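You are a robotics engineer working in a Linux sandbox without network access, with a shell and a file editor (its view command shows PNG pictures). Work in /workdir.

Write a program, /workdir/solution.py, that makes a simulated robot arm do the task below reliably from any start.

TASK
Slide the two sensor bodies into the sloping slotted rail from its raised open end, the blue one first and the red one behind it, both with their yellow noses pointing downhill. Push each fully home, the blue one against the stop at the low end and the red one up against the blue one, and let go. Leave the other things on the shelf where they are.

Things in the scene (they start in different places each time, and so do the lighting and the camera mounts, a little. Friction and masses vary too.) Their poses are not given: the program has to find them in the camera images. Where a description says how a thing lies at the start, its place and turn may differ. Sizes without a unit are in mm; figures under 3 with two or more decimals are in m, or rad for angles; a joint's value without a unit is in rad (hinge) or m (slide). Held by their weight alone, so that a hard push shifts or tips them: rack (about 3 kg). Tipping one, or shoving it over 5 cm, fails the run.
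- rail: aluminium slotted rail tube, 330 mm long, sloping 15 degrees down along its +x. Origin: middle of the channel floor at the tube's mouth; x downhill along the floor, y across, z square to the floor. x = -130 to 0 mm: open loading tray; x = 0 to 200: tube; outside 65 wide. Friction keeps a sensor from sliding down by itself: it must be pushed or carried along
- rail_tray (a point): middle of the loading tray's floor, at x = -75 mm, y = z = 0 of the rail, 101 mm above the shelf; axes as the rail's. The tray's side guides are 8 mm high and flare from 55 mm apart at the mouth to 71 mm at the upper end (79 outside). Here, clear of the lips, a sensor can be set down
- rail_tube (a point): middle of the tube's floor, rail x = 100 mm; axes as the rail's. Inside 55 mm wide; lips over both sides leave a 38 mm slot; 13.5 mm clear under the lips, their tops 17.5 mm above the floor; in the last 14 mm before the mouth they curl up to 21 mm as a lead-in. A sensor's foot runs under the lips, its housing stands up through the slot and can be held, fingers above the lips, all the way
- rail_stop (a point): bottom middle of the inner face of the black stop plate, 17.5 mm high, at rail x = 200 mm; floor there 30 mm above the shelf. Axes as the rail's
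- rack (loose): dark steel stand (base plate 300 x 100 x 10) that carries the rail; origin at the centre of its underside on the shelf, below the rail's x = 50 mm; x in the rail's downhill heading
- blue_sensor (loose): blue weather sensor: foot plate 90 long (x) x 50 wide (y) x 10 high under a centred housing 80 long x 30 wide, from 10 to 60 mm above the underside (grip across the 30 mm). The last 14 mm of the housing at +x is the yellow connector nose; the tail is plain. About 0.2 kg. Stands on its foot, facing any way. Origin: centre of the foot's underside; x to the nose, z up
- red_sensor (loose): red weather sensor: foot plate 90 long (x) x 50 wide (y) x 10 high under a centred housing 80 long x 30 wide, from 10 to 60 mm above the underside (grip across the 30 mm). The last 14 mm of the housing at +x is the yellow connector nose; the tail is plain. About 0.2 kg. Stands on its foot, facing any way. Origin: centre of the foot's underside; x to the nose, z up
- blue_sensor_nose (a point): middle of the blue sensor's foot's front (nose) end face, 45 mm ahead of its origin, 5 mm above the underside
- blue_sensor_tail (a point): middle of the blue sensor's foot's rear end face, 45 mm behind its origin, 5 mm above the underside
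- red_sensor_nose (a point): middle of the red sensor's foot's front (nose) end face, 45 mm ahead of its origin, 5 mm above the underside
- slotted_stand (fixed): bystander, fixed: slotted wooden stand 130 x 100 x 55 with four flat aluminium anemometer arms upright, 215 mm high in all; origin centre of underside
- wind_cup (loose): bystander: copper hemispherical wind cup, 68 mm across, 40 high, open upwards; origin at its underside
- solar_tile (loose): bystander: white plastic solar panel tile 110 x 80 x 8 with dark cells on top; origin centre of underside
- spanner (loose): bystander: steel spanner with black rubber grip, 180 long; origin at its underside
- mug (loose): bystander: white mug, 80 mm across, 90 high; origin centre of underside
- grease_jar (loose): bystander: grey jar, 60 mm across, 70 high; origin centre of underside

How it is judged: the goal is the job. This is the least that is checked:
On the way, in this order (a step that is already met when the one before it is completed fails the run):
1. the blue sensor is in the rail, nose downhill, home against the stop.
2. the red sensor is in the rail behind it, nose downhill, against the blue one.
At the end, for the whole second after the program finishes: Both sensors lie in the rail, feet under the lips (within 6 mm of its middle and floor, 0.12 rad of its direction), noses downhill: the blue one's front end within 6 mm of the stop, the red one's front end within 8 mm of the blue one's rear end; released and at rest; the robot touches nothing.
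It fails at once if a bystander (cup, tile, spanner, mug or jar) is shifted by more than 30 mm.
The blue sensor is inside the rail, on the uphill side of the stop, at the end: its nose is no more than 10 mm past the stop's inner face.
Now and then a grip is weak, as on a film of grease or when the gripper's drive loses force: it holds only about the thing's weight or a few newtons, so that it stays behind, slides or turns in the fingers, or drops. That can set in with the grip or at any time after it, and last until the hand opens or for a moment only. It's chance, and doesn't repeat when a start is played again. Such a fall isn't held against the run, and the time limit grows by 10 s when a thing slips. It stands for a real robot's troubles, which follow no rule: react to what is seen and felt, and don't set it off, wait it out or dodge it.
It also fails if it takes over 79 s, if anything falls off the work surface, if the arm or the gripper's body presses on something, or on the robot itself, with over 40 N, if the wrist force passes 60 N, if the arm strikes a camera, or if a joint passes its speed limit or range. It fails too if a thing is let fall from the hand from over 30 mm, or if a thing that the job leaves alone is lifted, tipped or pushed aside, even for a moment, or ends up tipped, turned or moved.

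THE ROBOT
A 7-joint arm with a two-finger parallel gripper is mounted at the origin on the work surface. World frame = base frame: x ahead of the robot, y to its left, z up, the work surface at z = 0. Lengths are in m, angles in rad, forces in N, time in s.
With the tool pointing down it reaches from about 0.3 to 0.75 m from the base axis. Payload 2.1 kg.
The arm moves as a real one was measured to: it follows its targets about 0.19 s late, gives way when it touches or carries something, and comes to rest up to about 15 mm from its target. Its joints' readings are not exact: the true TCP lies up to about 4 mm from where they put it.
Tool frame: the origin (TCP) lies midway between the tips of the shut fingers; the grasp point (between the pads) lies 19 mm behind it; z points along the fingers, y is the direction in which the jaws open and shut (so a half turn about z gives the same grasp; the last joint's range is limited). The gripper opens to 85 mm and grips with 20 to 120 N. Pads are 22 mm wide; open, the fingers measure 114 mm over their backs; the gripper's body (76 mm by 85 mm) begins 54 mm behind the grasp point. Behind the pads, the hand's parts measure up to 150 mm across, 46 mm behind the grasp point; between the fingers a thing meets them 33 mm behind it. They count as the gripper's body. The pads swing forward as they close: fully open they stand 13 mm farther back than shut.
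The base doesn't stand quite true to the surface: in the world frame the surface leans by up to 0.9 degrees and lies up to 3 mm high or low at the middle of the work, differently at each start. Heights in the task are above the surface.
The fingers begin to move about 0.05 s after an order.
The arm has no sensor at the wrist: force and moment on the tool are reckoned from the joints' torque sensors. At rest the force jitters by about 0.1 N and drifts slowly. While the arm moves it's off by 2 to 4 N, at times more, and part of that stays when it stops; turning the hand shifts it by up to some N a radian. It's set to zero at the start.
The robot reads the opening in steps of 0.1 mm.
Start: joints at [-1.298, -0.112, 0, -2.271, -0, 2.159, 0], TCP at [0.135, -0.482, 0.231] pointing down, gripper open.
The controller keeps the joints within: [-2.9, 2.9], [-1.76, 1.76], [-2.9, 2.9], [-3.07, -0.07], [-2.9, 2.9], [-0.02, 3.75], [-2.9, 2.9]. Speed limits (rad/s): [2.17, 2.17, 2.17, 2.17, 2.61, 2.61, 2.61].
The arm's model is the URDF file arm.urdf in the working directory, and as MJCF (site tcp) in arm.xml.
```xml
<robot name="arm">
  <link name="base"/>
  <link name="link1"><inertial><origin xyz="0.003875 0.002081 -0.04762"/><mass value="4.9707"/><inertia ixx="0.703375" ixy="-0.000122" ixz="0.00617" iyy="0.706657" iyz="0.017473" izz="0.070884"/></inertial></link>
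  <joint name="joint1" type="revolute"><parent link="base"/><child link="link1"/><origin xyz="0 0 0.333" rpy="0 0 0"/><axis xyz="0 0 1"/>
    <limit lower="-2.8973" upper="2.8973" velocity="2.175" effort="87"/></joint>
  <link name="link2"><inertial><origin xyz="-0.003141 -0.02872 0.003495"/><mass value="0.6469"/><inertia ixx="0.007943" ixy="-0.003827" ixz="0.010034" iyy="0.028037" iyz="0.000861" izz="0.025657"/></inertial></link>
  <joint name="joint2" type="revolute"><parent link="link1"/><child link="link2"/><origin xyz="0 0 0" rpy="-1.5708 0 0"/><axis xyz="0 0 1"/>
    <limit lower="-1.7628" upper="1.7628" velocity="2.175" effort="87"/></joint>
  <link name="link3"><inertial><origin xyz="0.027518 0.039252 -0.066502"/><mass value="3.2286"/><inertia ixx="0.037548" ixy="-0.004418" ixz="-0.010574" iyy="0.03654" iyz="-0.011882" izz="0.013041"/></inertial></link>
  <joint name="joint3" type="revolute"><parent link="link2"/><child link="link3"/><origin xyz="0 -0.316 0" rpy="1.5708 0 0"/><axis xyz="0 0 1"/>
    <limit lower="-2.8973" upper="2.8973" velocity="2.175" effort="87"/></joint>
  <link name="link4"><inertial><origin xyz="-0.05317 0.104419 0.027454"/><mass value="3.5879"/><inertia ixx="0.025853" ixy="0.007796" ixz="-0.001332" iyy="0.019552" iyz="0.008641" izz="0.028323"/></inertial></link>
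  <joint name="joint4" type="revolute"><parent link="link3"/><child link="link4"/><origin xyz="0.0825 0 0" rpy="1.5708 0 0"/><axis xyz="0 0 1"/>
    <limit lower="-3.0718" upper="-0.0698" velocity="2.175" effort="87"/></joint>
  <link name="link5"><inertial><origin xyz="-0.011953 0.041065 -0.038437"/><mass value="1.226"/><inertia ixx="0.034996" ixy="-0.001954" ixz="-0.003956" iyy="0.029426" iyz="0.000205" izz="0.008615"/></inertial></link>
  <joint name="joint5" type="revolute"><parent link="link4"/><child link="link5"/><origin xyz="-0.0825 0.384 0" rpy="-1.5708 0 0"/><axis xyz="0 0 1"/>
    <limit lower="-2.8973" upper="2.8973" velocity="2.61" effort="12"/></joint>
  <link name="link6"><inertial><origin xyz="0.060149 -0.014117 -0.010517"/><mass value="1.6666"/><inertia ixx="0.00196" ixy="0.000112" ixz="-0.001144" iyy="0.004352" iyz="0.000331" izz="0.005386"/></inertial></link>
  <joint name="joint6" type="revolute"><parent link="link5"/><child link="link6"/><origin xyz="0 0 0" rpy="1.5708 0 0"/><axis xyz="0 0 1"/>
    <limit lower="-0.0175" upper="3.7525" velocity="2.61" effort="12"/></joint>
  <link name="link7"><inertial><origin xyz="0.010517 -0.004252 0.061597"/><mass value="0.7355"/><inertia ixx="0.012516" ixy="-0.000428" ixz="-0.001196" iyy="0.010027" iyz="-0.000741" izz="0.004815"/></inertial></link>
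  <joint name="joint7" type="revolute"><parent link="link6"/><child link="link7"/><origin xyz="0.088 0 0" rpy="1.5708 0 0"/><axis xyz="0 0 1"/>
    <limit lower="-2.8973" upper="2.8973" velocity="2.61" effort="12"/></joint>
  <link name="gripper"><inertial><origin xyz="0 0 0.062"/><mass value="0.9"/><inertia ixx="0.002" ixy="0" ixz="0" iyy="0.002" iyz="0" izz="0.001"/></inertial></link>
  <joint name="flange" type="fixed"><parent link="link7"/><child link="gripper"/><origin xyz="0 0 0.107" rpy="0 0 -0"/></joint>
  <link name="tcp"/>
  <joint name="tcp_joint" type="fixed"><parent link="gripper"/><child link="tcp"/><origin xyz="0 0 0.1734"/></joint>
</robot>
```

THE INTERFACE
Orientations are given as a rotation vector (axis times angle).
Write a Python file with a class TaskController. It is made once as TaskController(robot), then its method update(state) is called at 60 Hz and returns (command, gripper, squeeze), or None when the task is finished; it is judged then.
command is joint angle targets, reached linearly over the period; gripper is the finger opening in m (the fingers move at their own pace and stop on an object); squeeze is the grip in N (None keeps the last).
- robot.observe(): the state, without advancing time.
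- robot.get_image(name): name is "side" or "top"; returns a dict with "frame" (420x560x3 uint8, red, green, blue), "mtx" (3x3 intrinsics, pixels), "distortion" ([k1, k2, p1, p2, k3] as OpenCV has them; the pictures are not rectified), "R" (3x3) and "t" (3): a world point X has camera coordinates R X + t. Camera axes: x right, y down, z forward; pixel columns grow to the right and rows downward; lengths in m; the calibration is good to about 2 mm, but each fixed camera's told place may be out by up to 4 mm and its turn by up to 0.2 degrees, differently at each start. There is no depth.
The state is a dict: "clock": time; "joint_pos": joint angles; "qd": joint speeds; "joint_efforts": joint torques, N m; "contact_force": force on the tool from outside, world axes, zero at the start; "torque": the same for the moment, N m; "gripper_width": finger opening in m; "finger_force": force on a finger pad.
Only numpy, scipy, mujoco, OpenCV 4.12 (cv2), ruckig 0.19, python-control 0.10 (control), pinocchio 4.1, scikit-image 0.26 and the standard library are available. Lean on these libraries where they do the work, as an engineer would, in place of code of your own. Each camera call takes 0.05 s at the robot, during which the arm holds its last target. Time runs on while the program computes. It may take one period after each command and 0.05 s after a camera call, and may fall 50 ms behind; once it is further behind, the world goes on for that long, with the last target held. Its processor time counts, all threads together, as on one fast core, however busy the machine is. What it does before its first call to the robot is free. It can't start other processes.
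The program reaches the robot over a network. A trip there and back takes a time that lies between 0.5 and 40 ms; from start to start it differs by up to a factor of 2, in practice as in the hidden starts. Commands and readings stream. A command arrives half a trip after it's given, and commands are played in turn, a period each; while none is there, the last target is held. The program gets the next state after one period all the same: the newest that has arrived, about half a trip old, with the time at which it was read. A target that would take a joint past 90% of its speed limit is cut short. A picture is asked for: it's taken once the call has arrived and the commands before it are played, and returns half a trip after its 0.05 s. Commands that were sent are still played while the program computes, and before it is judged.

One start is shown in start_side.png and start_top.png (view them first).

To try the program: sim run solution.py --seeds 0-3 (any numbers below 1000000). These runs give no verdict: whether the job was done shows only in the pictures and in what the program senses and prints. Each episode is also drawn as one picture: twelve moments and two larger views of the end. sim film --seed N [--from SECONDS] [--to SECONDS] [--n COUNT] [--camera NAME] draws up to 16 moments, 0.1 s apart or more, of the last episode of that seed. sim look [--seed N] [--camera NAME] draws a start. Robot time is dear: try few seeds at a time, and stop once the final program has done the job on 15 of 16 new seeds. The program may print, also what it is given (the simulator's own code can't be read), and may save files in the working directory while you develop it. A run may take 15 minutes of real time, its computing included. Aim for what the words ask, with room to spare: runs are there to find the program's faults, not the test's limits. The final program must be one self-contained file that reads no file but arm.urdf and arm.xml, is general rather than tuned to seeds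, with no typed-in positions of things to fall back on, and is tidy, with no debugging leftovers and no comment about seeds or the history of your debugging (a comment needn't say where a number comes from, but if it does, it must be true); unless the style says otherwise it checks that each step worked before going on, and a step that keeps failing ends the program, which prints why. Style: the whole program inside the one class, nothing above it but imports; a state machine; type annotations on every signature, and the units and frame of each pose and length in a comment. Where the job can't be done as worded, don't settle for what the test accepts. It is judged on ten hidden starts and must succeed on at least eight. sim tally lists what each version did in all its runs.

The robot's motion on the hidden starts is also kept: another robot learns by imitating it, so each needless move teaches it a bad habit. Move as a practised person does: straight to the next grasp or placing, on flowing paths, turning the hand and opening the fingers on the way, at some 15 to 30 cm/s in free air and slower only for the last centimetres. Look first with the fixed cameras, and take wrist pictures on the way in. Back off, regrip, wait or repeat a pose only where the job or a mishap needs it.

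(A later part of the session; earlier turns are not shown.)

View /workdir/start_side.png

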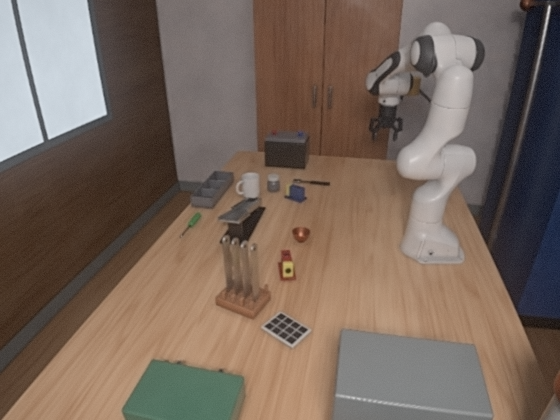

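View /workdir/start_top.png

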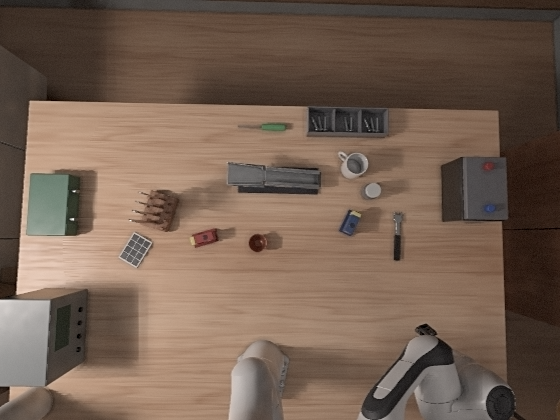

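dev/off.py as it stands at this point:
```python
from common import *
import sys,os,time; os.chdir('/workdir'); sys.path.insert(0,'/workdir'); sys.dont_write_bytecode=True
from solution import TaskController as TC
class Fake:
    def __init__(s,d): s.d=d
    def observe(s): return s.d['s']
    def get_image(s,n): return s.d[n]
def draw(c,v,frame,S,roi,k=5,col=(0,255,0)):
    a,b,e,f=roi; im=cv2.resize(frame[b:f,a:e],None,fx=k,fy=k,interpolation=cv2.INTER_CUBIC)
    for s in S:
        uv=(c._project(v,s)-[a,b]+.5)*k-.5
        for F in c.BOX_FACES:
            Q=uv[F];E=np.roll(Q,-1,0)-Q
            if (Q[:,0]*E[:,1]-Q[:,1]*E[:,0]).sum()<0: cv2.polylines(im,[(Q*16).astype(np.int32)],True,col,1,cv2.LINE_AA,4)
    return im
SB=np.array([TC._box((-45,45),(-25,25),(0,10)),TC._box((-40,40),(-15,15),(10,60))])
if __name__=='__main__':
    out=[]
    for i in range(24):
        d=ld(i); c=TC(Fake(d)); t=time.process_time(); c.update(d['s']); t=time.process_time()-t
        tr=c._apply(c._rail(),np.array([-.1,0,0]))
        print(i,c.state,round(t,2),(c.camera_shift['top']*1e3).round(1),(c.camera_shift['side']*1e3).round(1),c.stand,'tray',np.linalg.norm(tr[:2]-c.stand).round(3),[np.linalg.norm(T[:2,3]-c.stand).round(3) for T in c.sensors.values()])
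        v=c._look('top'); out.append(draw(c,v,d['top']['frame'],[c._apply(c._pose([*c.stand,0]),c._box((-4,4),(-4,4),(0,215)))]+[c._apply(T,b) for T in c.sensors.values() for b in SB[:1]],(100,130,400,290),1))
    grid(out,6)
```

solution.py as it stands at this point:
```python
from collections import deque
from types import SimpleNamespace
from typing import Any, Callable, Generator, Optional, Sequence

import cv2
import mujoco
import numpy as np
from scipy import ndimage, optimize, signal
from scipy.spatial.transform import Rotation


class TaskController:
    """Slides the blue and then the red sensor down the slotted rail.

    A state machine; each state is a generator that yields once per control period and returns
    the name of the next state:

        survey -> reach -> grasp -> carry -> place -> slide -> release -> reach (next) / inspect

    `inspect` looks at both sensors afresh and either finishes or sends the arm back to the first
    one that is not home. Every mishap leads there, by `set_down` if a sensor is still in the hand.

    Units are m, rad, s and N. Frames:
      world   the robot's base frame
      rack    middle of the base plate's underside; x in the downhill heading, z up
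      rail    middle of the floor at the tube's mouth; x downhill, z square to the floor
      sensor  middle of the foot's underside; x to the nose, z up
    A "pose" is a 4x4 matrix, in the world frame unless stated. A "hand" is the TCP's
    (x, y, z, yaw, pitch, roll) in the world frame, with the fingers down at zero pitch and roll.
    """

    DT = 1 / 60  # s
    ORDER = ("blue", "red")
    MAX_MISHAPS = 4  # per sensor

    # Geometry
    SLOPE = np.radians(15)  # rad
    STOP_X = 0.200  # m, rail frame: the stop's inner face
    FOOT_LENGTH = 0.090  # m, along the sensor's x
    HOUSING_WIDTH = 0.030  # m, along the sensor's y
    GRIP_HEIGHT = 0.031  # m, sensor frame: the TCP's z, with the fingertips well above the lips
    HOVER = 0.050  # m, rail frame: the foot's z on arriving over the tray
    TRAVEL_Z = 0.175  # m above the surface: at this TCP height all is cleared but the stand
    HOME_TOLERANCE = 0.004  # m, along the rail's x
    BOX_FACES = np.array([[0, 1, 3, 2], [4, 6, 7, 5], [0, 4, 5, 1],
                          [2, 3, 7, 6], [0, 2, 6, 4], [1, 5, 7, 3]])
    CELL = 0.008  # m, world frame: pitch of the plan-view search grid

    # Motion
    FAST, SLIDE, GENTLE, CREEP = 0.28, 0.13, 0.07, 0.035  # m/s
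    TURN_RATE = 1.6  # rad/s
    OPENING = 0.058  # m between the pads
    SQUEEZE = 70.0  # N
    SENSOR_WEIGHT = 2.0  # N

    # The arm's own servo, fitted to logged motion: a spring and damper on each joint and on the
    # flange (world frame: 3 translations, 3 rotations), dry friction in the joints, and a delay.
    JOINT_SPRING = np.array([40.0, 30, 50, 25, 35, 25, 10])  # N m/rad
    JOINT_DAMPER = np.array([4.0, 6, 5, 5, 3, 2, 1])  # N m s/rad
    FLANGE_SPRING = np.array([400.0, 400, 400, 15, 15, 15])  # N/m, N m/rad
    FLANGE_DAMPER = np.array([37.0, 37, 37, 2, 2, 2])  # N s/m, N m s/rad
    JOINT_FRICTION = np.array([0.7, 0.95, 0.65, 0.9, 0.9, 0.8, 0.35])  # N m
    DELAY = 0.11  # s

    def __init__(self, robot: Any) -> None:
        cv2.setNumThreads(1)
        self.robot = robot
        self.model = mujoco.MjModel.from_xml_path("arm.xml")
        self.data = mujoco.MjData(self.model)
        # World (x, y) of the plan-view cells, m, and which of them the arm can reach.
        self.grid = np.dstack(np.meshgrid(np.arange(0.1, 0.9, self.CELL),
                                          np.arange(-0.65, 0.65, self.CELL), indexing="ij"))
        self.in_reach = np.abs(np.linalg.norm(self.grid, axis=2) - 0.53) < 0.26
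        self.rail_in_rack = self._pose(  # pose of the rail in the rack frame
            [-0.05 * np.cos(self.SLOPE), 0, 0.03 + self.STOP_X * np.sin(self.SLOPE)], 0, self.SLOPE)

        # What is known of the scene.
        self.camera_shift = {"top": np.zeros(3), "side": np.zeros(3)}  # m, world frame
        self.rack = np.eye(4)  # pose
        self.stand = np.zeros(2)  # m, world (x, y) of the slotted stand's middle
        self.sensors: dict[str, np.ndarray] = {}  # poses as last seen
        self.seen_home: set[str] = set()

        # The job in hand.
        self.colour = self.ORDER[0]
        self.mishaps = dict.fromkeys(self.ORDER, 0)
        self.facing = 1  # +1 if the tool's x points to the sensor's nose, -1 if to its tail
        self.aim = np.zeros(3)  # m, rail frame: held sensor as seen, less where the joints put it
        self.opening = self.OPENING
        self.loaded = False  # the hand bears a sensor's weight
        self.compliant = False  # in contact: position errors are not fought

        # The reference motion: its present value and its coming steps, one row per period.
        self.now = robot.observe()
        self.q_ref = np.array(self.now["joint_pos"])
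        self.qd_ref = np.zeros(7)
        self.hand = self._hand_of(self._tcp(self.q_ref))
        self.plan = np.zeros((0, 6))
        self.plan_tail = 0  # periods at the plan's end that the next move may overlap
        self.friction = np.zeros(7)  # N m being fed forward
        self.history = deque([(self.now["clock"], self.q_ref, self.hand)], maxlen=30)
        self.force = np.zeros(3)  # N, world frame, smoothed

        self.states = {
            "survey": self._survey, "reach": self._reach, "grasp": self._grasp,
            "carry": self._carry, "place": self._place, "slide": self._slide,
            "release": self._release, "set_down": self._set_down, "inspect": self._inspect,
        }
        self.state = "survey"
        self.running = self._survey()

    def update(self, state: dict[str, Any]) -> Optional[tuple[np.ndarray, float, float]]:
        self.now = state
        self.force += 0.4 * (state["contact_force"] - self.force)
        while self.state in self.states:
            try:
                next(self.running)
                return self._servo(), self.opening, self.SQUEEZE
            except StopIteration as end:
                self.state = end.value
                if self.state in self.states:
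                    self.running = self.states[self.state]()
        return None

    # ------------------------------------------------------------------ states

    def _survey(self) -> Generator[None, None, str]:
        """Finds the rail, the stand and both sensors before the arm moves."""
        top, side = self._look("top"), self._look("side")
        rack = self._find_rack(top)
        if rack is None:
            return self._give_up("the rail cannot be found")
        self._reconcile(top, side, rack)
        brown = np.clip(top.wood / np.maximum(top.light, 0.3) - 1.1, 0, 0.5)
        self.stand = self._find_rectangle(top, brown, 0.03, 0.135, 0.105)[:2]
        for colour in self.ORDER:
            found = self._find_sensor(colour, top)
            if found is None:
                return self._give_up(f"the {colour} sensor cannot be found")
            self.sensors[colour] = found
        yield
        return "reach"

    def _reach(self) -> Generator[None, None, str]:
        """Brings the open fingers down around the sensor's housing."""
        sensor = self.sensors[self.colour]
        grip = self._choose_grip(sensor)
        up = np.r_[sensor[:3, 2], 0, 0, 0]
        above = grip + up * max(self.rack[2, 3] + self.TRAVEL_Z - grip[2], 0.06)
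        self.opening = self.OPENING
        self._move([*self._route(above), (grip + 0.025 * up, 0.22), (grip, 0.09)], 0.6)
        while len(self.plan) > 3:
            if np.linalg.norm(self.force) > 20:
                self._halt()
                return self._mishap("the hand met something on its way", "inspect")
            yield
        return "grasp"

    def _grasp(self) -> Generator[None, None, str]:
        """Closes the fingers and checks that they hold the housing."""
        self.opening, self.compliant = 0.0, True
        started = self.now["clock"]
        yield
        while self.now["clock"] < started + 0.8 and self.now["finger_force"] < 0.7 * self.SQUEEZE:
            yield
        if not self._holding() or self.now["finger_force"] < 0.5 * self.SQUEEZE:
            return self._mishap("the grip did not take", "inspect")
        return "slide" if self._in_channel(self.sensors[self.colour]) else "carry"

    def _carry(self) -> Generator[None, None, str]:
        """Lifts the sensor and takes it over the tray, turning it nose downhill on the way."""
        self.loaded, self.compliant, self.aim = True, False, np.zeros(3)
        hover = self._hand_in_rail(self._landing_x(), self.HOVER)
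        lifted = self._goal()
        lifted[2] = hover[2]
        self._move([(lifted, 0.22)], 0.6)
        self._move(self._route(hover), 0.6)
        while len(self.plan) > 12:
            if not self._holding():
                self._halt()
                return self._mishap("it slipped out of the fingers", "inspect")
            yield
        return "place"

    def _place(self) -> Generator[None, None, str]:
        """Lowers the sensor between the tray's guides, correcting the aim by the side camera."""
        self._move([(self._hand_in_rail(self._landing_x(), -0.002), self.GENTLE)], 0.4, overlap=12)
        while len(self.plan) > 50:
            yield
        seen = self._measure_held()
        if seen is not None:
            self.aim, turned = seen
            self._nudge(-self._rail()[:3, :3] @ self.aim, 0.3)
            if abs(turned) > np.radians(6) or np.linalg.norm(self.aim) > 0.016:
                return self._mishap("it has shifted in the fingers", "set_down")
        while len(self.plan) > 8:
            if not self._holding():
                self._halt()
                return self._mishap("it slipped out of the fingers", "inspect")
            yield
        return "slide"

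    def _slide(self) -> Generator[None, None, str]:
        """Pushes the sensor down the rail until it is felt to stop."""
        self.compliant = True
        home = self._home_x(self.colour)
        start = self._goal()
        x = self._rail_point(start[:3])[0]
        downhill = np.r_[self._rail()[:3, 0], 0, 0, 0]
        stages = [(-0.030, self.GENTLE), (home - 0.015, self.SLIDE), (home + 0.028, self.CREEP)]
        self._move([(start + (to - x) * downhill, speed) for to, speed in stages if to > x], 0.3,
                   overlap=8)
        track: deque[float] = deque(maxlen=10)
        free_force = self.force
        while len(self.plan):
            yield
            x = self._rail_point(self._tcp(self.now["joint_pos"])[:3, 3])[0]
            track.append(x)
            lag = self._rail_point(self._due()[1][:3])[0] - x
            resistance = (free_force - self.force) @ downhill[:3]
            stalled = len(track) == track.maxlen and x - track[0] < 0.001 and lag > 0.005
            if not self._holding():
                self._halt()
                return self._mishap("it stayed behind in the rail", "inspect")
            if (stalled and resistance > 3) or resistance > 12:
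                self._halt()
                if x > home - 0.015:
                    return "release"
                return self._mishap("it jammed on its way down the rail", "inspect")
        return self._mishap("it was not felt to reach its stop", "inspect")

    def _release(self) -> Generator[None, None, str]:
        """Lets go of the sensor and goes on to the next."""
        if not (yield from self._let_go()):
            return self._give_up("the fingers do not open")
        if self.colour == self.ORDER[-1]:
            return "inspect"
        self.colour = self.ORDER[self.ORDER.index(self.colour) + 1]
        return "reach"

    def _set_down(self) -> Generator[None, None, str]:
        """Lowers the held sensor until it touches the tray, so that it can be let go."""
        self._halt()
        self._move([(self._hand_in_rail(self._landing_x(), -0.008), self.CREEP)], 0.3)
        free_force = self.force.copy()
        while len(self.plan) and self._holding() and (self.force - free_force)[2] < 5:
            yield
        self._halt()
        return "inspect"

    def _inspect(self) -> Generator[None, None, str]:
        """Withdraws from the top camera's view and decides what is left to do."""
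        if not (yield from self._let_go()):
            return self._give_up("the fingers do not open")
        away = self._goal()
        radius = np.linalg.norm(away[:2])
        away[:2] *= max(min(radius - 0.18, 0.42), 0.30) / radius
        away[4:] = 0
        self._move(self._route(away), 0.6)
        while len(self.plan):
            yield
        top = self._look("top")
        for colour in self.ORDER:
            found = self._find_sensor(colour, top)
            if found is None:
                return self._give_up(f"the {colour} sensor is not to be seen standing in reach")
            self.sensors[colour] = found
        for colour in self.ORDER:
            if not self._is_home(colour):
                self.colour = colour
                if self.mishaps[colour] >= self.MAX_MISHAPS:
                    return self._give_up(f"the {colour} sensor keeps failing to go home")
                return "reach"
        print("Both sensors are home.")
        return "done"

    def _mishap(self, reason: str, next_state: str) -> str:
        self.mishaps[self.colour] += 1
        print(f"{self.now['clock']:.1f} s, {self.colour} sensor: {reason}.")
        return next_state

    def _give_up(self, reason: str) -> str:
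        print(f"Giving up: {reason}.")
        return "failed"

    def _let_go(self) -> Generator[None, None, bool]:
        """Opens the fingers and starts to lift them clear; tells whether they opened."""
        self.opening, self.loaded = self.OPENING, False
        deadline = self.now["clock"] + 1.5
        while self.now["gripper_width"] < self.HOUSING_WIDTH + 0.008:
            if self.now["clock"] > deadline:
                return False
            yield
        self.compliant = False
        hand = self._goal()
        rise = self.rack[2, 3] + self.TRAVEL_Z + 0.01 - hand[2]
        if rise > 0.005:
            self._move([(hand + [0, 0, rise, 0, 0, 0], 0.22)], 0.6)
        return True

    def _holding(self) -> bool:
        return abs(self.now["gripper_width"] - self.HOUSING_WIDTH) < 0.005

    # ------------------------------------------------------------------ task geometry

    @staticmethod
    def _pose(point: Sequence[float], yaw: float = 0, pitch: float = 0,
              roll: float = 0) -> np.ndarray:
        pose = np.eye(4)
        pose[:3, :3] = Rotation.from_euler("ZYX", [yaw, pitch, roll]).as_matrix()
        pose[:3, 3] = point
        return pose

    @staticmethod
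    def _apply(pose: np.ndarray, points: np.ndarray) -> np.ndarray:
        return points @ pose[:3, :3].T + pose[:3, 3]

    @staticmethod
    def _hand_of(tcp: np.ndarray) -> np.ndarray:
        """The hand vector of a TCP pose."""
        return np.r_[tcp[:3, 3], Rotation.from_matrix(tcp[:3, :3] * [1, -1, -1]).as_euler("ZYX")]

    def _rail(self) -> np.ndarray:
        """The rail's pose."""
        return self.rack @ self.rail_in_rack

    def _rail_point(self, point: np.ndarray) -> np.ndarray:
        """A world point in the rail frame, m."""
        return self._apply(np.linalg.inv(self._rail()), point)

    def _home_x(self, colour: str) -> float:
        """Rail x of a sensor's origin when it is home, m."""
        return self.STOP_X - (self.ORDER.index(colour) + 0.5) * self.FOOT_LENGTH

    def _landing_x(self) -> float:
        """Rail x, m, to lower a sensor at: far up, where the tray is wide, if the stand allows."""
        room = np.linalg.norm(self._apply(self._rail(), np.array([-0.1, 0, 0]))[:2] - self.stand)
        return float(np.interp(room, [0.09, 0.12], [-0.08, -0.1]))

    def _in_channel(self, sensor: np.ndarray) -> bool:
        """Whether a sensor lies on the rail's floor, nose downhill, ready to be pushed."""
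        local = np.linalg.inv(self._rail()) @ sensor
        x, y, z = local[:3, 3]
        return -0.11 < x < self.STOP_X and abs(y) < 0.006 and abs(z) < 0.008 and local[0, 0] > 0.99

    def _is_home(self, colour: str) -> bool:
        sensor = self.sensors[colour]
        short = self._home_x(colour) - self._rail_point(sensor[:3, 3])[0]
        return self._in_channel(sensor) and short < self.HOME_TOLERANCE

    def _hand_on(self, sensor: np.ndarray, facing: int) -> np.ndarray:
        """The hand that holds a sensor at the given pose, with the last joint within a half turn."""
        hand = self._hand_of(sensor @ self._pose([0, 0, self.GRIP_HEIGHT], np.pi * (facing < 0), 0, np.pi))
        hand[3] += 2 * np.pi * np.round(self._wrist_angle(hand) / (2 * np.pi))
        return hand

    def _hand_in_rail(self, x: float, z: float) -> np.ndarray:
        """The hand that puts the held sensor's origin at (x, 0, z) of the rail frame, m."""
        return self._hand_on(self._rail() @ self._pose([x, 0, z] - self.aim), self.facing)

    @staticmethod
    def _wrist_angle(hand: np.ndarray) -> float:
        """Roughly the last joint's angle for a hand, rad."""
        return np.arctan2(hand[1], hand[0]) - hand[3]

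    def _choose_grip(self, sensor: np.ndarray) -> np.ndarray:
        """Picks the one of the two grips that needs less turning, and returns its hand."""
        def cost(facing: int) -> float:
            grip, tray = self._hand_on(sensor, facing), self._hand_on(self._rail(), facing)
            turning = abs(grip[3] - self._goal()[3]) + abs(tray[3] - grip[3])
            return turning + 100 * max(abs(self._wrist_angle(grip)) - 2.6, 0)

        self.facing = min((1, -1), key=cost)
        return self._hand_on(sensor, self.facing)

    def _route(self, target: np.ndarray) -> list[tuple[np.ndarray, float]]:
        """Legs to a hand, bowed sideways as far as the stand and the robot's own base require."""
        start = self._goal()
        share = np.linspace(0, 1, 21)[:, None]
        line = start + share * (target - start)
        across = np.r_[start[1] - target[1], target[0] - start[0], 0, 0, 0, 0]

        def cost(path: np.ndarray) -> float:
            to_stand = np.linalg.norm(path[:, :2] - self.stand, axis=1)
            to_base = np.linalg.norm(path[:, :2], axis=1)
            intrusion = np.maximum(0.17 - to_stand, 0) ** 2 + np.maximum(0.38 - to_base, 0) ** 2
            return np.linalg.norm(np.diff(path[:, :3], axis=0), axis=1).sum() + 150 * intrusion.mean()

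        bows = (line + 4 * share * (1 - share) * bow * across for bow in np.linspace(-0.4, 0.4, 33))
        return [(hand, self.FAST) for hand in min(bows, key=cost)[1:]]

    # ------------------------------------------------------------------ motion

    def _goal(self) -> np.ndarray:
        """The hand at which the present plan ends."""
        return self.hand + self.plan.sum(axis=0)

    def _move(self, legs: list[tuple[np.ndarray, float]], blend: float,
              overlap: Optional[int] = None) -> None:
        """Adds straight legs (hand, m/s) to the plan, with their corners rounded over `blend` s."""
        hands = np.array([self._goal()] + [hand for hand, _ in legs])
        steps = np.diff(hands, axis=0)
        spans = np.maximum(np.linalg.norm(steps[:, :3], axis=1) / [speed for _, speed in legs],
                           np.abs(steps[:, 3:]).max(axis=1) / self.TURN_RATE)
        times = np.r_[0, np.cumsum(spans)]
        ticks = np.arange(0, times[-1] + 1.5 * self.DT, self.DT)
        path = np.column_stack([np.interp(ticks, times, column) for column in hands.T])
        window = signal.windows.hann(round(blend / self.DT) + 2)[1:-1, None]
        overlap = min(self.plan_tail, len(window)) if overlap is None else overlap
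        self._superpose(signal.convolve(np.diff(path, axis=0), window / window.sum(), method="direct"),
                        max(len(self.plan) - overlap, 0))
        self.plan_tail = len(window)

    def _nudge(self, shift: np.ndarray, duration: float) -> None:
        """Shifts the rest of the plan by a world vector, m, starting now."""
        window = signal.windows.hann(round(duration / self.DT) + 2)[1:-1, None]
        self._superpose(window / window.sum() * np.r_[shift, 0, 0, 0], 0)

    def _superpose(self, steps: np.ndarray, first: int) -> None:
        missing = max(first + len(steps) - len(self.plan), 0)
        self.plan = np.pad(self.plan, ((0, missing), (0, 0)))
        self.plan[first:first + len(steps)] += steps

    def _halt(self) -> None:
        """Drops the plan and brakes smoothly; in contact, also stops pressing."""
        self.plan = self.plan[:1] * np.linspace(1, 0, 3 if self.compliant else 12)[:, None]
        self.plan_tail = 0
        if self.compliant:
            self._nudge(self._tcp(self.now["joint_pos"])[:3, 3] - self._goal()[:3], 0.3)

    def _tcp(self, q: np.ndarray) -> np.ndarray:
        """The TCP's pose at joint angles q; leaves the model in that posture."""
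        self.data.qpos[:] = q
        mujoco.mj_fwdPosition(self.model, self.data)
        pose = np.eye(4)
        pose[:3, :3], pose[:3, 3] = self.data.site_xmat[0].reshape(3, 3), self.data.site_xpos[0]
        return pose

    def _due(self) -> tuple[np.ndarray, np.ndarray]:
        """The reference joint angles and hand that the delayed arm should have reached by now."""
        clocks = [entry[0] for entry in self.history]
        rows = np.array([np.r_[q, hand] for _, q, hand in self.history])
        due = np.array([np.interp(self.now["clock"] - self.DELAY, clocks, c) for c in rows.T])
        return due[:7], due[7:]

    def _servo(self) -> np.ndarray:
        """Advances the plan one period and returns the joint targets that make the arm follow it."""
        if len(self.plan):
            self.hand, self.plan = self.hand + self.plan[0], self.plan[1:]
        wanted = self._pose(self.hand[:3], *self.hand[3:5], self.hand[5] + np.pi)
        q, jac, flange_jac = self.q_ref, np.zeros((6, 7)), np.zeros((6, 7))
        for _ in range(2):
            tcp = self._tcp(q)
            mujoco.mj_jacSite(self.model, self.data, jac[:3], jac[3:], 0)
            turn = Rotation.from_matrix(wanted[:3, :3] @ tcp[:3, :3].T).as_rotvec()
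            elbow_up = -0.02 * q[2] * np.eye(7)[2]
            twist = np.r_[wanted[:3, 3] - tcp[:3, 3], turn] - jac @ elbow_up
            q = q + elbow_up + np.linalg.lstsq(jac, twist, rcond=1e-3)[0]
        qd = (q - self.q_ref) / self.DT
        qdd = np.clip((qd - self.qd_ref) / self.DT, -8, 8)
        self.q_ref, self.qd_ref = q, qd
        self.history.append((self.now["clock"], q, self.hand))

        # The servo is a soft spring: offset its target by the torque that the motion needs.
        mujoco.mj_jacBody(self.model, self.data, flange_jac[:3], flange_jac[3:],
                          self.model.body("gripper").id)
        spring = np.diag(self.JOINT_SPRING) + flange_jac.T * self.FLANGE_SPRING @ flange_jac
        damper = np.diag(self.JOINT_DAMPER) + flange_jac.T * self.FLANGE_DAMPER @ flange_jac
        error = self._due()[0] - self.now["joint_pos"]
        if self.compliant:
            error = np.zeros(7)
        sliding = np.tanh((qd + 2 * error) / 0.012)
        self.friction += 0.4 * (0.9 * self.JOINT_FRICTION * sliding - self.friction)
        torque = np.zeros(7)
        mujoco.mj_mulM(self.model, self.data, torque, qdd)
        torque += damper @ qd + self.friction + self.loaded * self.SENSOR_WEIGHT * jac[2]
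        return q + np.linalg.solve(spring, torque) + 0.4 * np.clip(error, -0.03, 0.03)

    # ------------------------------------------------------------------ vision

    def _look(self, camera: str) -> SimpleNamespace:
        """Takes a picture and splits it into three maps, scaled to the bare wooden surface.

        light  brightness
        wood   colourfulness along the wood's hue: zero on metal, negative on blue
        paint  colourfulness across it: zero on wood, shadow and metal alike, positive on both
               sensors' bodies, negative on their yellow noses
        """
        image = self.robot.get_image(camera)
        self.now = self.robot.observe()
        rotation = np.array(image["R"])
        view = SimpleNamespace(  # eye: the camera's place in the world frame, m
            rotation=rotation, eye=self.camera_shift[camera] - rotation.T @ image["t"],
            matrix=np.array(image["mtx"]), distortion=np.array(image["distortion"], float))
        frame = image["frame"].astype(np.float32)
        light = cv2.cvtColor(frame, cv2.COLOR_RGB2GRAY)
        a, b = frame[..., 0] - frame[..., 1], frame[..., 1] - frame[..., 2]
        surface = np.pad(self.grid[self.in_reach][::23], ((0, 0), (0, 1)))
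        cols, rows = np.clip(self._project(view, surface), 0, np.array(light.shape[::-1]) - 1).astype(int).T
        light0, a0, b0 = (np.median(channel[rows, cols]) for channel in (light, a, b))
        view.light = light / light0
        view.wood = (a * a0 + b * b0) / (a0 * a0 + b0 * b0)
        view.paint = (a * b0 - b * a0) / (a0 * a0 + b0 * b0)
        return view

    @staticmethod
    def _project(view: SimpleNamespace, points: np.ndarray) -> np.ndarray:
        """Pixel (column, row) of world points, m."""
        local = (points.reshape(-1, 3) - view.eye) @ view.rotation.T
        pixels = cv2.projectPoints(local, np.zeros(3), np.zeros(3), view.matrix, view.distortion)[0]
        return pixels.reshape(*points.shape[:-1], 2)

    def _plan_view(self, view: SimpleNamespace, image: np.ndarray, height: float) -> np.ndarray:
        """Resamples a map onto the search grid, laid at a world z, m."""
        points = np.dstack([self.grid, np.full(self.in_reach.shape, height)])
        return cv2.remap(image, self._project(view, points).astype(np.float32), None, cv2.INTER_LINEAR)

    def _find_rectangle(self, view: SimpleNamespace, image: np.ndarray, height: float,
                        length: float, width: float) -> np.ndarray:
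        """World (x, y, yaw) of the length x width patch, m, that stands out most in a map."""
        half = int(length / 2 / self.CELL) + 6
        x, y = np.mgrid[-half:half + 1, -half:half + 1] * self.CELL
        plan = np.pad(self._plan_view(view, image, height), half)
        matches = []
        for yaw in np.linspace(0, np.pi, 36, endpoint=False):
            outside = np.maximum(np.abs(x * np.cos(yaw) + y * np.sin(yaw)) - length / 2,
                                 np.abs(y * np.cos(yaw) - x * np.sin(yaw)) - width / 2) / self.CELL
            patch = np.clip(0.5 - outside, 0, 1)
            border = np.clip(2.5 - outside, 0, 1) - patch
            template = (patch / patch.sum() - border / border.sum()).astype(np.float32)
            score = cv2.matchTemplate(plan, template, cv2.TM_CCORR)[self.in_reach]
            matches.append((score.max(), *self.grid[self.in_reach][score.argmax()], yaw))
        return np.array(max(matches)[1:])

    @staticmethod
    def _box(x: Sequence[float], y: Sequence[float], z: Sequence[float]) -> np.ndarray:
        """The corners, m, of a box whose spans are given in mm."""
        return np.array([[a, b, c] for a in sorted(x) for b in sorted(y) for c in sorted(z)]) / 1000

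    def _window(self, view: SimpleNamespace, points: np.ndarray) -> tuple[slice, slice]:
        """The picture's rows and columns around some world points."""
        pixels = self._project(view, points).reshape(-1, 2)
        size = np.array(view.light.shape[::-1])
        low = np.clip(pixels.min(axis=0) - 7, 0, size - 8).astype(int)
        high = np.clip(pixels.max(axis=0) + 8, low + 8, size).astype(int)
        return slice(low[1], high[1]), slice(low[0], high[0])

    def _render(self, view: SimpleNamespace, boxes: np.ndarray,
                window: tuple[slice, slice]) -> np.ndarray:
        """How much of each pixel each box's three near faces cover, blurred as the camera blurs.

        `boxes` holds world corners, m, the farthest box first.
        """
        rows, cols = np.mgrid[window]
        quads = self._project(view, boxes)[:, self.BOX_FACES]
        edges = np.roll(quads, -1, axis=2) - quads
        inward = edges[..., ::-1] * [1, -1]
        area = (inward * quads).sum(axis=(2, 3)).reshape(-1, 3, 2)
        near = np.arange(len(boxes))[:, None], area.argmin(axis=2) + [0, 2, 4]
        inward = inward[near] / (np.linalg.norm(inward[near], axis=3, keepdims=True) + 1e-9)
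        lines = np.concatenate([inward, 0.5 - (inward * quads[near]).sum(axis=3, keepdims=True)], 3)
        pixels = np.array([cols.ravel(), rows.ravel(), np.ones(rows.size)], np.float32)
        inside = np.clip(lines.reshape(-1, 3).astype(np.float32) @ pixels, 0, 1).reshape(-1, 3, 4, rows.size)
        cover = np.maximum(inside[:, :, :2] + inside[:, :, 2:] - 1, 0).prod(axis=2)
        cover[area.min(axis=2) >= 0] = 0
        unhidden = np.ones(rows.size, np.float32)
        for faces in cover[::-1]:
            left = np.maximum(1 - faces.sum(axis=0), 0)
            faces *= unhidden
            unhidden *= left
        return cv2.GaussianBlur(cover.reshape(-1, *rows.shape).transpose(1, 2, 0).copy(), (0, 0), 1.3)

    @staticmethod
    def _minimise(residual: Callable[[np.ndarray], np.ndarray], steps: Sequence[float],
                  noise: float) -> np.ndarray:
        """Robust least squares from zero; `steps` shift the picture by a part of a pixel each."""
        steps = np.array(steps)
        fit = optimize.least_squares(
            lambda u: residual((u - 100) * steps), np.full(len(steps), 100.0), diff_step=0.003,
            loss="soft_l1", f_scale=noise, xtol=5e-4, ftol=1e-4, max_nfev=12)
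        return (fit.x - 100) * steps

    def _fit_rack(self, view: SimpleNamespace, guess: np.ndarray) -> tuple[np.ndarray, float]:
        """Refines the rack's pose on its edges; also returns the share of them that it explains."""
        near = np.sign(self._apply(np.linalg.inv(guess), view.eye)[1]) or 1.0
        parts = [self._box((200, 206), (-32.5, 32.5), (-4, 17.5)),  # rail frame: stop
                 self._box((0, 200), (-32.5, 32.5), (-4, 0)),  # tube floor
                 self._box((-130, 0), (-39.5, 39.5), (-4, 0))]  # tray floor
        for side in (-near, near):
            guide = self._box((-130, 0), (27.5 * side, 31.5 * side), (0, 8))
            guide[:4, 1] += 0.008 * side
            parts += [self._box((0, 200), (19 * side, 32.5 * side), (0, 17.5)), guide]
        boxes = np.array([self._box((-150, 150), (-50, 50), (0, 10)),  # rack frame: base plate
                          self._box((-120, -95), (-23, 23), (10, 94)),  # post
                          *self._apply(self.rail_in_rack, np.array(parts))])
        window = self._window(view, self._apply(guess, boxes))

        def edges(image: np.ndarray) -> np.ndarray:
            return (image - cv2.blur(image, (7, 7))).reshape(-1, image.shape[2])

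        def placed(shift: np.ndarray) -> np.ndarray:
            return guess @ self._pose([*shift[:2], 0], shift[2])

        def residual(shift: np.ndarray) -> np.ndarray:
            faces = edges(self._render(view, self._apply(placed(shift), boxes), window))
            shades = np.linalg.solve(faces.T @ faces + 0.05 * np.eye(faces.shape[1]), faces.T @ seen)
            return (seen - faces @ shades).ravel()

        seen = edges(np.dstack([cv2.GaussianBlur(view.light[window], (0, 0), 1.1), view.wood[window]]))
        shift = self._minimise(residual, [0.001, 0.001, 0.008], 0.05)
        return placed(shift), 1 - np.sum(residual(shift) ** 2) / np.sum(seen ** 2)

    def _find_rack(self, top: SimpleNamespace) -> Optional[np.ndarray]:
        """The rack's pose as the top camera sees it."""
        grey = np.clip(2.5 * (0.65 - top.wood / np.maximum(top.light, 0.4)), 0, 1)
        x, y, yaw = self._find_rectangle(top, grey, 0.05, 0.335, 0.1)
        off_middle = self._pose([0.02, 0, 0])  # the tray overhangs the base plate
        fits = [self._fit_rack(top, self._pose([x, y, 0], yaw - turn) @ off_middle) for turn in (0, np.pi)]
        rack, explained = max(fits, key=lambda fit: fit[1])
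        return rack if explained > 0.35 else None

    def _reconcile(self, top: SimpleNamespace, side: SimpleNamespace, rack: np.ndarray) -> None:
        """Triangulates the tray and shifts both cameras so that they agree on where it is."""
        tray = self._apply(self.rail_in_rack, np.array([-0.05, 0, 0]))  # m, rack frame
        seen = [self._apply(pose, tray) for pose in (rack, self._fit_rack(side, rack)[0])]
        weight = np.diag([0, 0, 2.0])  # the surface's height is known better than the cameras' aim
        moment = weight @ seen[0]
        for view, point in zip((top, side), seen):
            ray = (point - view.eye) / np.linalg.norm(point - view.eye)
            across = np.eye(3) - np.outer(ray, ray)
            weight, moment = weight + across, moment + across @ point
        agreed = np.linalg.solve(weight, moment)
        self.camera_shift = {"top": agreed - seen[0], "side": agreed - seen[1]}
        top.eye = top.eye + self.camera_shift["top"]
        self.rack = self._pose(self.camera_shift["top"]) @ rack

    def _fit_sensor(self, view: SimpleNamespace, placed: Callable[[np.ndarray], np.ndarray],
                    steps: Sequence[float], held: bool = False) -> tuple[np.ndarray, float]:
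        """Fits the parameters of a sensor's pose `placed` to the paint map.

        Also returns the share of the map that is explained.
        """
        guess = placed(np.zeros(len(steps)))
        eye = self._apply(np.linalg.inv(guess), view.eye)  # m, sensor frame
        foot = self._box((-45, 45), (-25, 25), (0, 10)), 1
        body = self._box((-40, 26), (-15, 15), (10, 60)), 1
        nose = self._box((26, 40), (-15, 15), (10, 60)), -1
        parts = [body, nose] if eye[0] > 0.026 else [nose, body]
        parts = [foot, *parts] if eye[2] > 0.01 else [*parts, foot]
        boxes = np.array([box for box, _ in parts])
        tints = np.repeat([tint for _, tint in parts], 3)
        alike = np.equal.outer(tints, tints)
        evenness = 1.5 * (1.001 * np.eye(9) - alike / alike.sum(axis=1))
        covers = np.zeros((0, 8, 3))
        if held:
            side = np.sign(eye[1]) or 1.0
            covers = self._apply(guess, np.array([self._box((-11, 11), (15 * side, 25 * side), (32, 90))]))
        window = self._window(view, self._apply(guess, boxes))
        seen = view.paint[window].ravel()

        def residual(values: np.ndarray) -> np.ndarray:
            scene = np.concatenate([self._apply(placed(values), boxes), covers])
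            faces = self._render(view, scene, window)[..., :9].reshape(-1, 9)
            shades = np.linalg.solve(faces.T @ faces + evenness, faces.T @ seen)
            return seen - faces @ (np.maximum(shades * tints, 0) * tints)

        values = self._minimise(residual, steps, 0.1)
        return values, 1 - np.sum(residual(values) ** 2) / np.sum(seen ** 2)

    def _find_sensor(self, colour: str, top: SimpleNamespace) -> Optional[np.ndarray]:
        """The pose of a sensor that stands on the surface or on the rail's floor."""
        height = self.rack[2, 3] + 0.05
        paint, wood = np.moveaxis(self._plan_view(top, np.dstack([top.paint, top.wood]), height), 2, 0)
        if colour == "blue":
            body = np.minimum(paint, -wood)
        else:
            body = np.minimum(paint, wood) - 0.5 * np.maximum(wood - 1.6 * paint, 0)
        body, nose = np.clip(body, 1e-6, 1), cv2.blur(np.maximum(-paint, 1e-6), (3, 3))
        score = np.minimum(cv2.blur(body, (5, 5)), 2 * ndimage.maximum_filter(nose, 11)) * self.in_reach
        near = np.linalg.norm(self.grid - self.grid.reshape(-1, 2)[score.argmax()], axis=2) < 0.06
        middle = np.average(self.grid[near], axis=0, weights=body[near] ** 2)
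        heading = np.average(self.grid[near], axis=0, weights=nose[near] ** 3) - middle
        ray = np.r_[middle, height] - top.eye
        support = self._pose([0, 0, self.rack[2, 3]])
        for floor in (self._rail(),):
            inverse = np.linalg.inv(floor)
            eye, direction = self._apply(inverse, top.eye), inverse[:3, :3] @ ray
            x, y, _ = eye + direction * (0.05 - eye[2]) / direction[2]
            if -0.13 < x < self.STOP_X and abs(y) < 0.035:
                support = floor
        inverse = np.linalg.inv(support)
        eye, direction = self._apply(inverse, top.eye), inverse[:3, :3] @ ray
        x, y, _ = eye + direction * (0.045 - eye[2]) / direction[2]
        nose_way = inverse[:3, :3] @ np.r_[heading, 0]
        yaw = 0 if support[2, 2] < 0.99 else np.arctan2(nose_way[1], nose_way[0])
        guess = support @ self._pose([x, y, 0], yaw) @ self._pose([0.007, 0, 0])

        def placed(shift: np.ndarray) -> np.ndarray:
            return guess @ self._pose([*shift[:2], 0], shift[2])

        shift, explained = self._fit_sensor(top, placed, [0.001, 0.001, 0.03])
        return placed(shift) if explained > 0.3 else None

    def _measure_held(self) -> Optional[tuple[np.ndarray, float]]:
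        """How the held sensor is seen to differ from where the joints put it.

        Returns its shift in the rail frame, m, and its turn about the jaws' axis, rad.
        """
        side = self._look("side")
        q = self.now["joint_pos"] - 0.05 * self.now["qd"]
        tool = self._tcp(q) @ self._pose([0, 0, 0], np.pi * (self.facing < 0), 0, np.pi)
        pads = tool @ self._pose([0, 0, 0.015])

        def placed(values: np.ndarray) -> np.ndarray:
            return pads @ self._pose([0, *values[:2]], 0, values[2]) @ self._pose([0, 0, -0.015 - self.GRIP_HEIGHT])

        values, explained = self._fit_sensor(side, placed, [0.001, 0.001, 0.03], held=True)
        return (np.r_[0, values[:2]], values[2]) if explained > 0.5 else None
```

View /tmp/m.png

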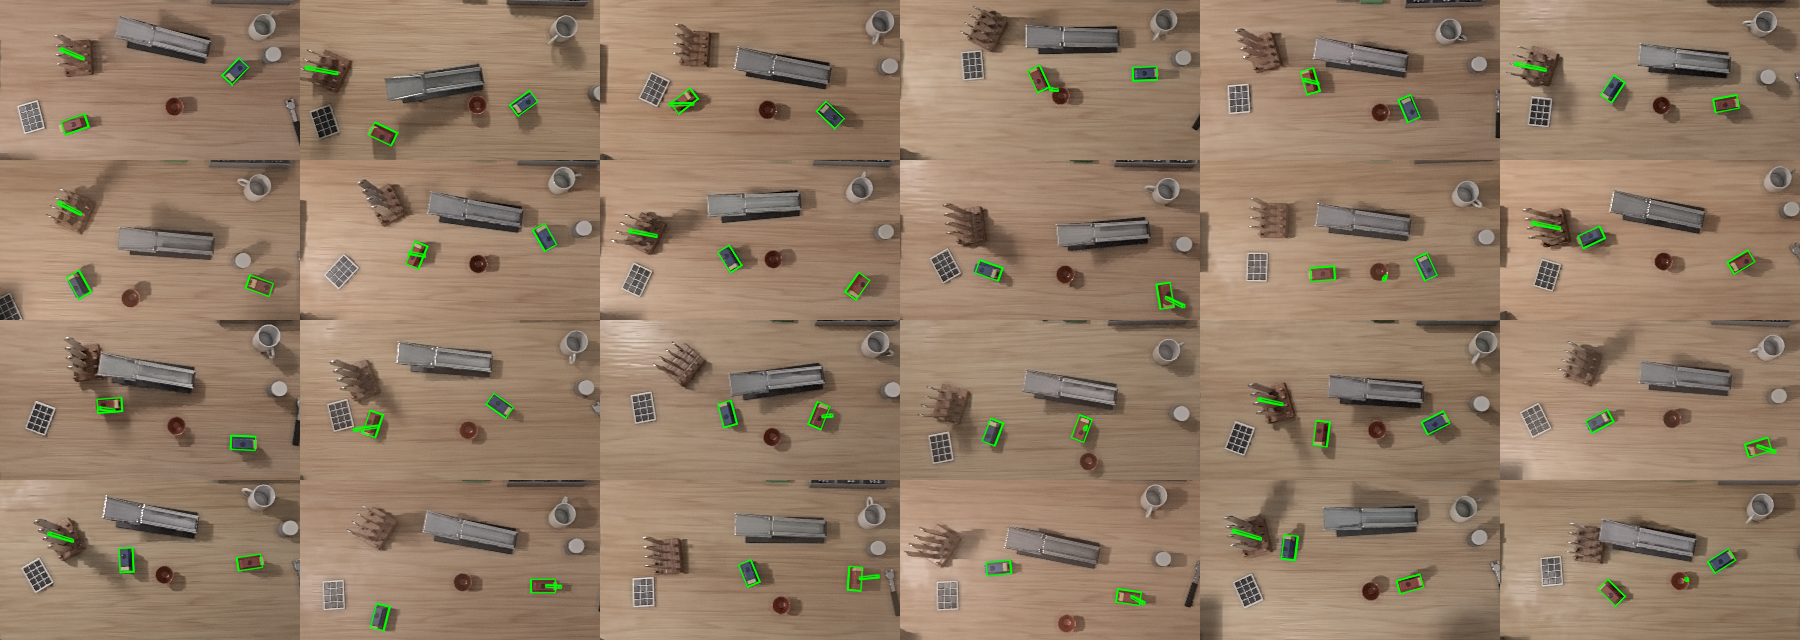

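```bash
cd /workdir; python3 - <<'E'
s=open('solution.py').read()
s=s.replace("""np.clip(top.wood / np.maximum(top.light, 0.3) - 1.1, 0, 0.5)""","""np.clip(top.wood / np.maximum(top.light, 0.3) - 1.15, 0, 0.25) * (top.paint < 0.15)""")
open('solution.py','w').write(s)
E
cd dev; OMP_NUM_THREADS=1 python3 off.py | cut -d']' -f3-
```

View /tmp/m.png

```text
 [0.612 0.326] tray 0.197 [np.float64(0.572), np.float64(0.25)]
 [0.5   0.502] tray 0.267 [np.float64(0.717), np.float64(0.26)]
 [0.636 0.294] tray 0.196 [np.float64(0.543), np.float64(0.196)]
 [0.692 0.262] tray 0.149 [np.float64(0.567), np.float64(0.228)]
 [0.636 0.366] tray 0.222 [np.float64(0.555), np.float64(0.17)]
 [0.564 0.454] tray 0.393 [np.float64(0.255), np.float64(0.686)]
 [0.644 0.326] tray 0.221 [np.float64(0.263), np.float64(0.716)]
 [0.668 0.302] tray 0.175 [np.float64(0.571), np.float64(0.209)]
 [0.54  0.438] tray 0.27 [np.float64(0.296), np.float64(0.788)]
 [0.588 0.374] tray 0.351 [np.float64(0.168), np.float64(0.753)]
 [0.628 0.374] tray 0.199 [np.float64(0.583), np.float64(0.263)]
 [0.564 0.446] tray 0.268 [np.float64(0.13), np.float64(0.704)]
 [0.628 0.31 ] tray 0.088 [np.float64(0.626), np.float64(0.146)]
 [0.596 0.406] tray 0.2 [np.float64(0.515), np.float64(0.16)]
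 [0.636 0.294] tray 0.176 [np.float64(0.18), np.float64(0.477)]
 [0.492 0.414] tray 0.315 [np.float64(0.134), np.float64(0.459)]
 [0.5   0.334] tray 0.225 [np.float64(0.557), np.float64(0.157)]
 [0.636 0.294] tray 0.22 [np.float64(0.196), np.float64(0.688)]
 [0.604 0.35 ] tray 0.188 [np.float64(0.205), np.float64(0.659)]
 [0.668 0.326] tray 0.209 [np.float64(0.332), np.float64(0.645)]
 [0.556 0.326] tray 0.261 [np.float64(0.26), np.float64(0.662)]
 [0.556 0.47 ] tray 0.29 [np.float64(0.224), np.float64(0.727)]
 [ 0.156 -0.394] tray 0.723 [np.float64(0.811), np.float64(0.37)]
 [ 0.492 -0.066] tray 0.324 [np.float64(0.113), np.float64(0.313)]
```

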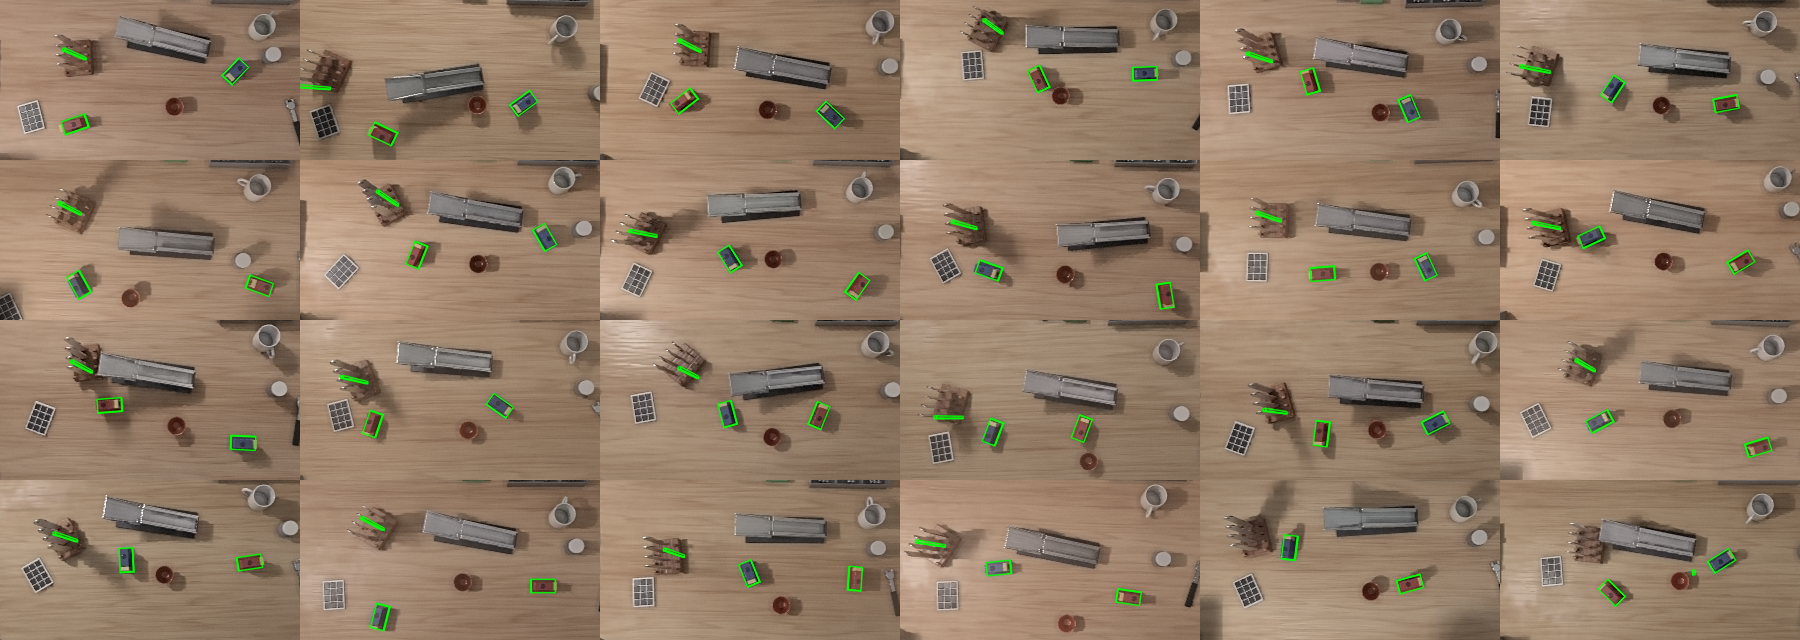

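```bash
cd /workdir/dev; cat > st.py <<'E'
from off import *
out=[]
for i in (1,12,14,15,21,22,23,5):
    d=ld(i); c=TC(Fake(d)); v=c._look('top'); w=np.s_[135:290,100:300]
    sat=v.wood/np.maximum(v.light,.3); hue=v.paint/np.maximum(v.wood,.3)
    g=lambda x:np.repeat(np.clip(x[w]*255,0,255)[...,None],3,2).astype(np.uint8)
    out.append(np.hstack([d['top']['frame'][w],g(sat-.8),g(hue*2+.3),g(np.minimum(np.minimum((sat-1.1)*4,(hue-.03)*15),np.minimum(1,(.35-hue)*10)))]))
grid([cv2.resize(o,None,fx=1.2,fy=1.2) for o in out],2)
E
python3 st.py
```

View /tmp/m.png

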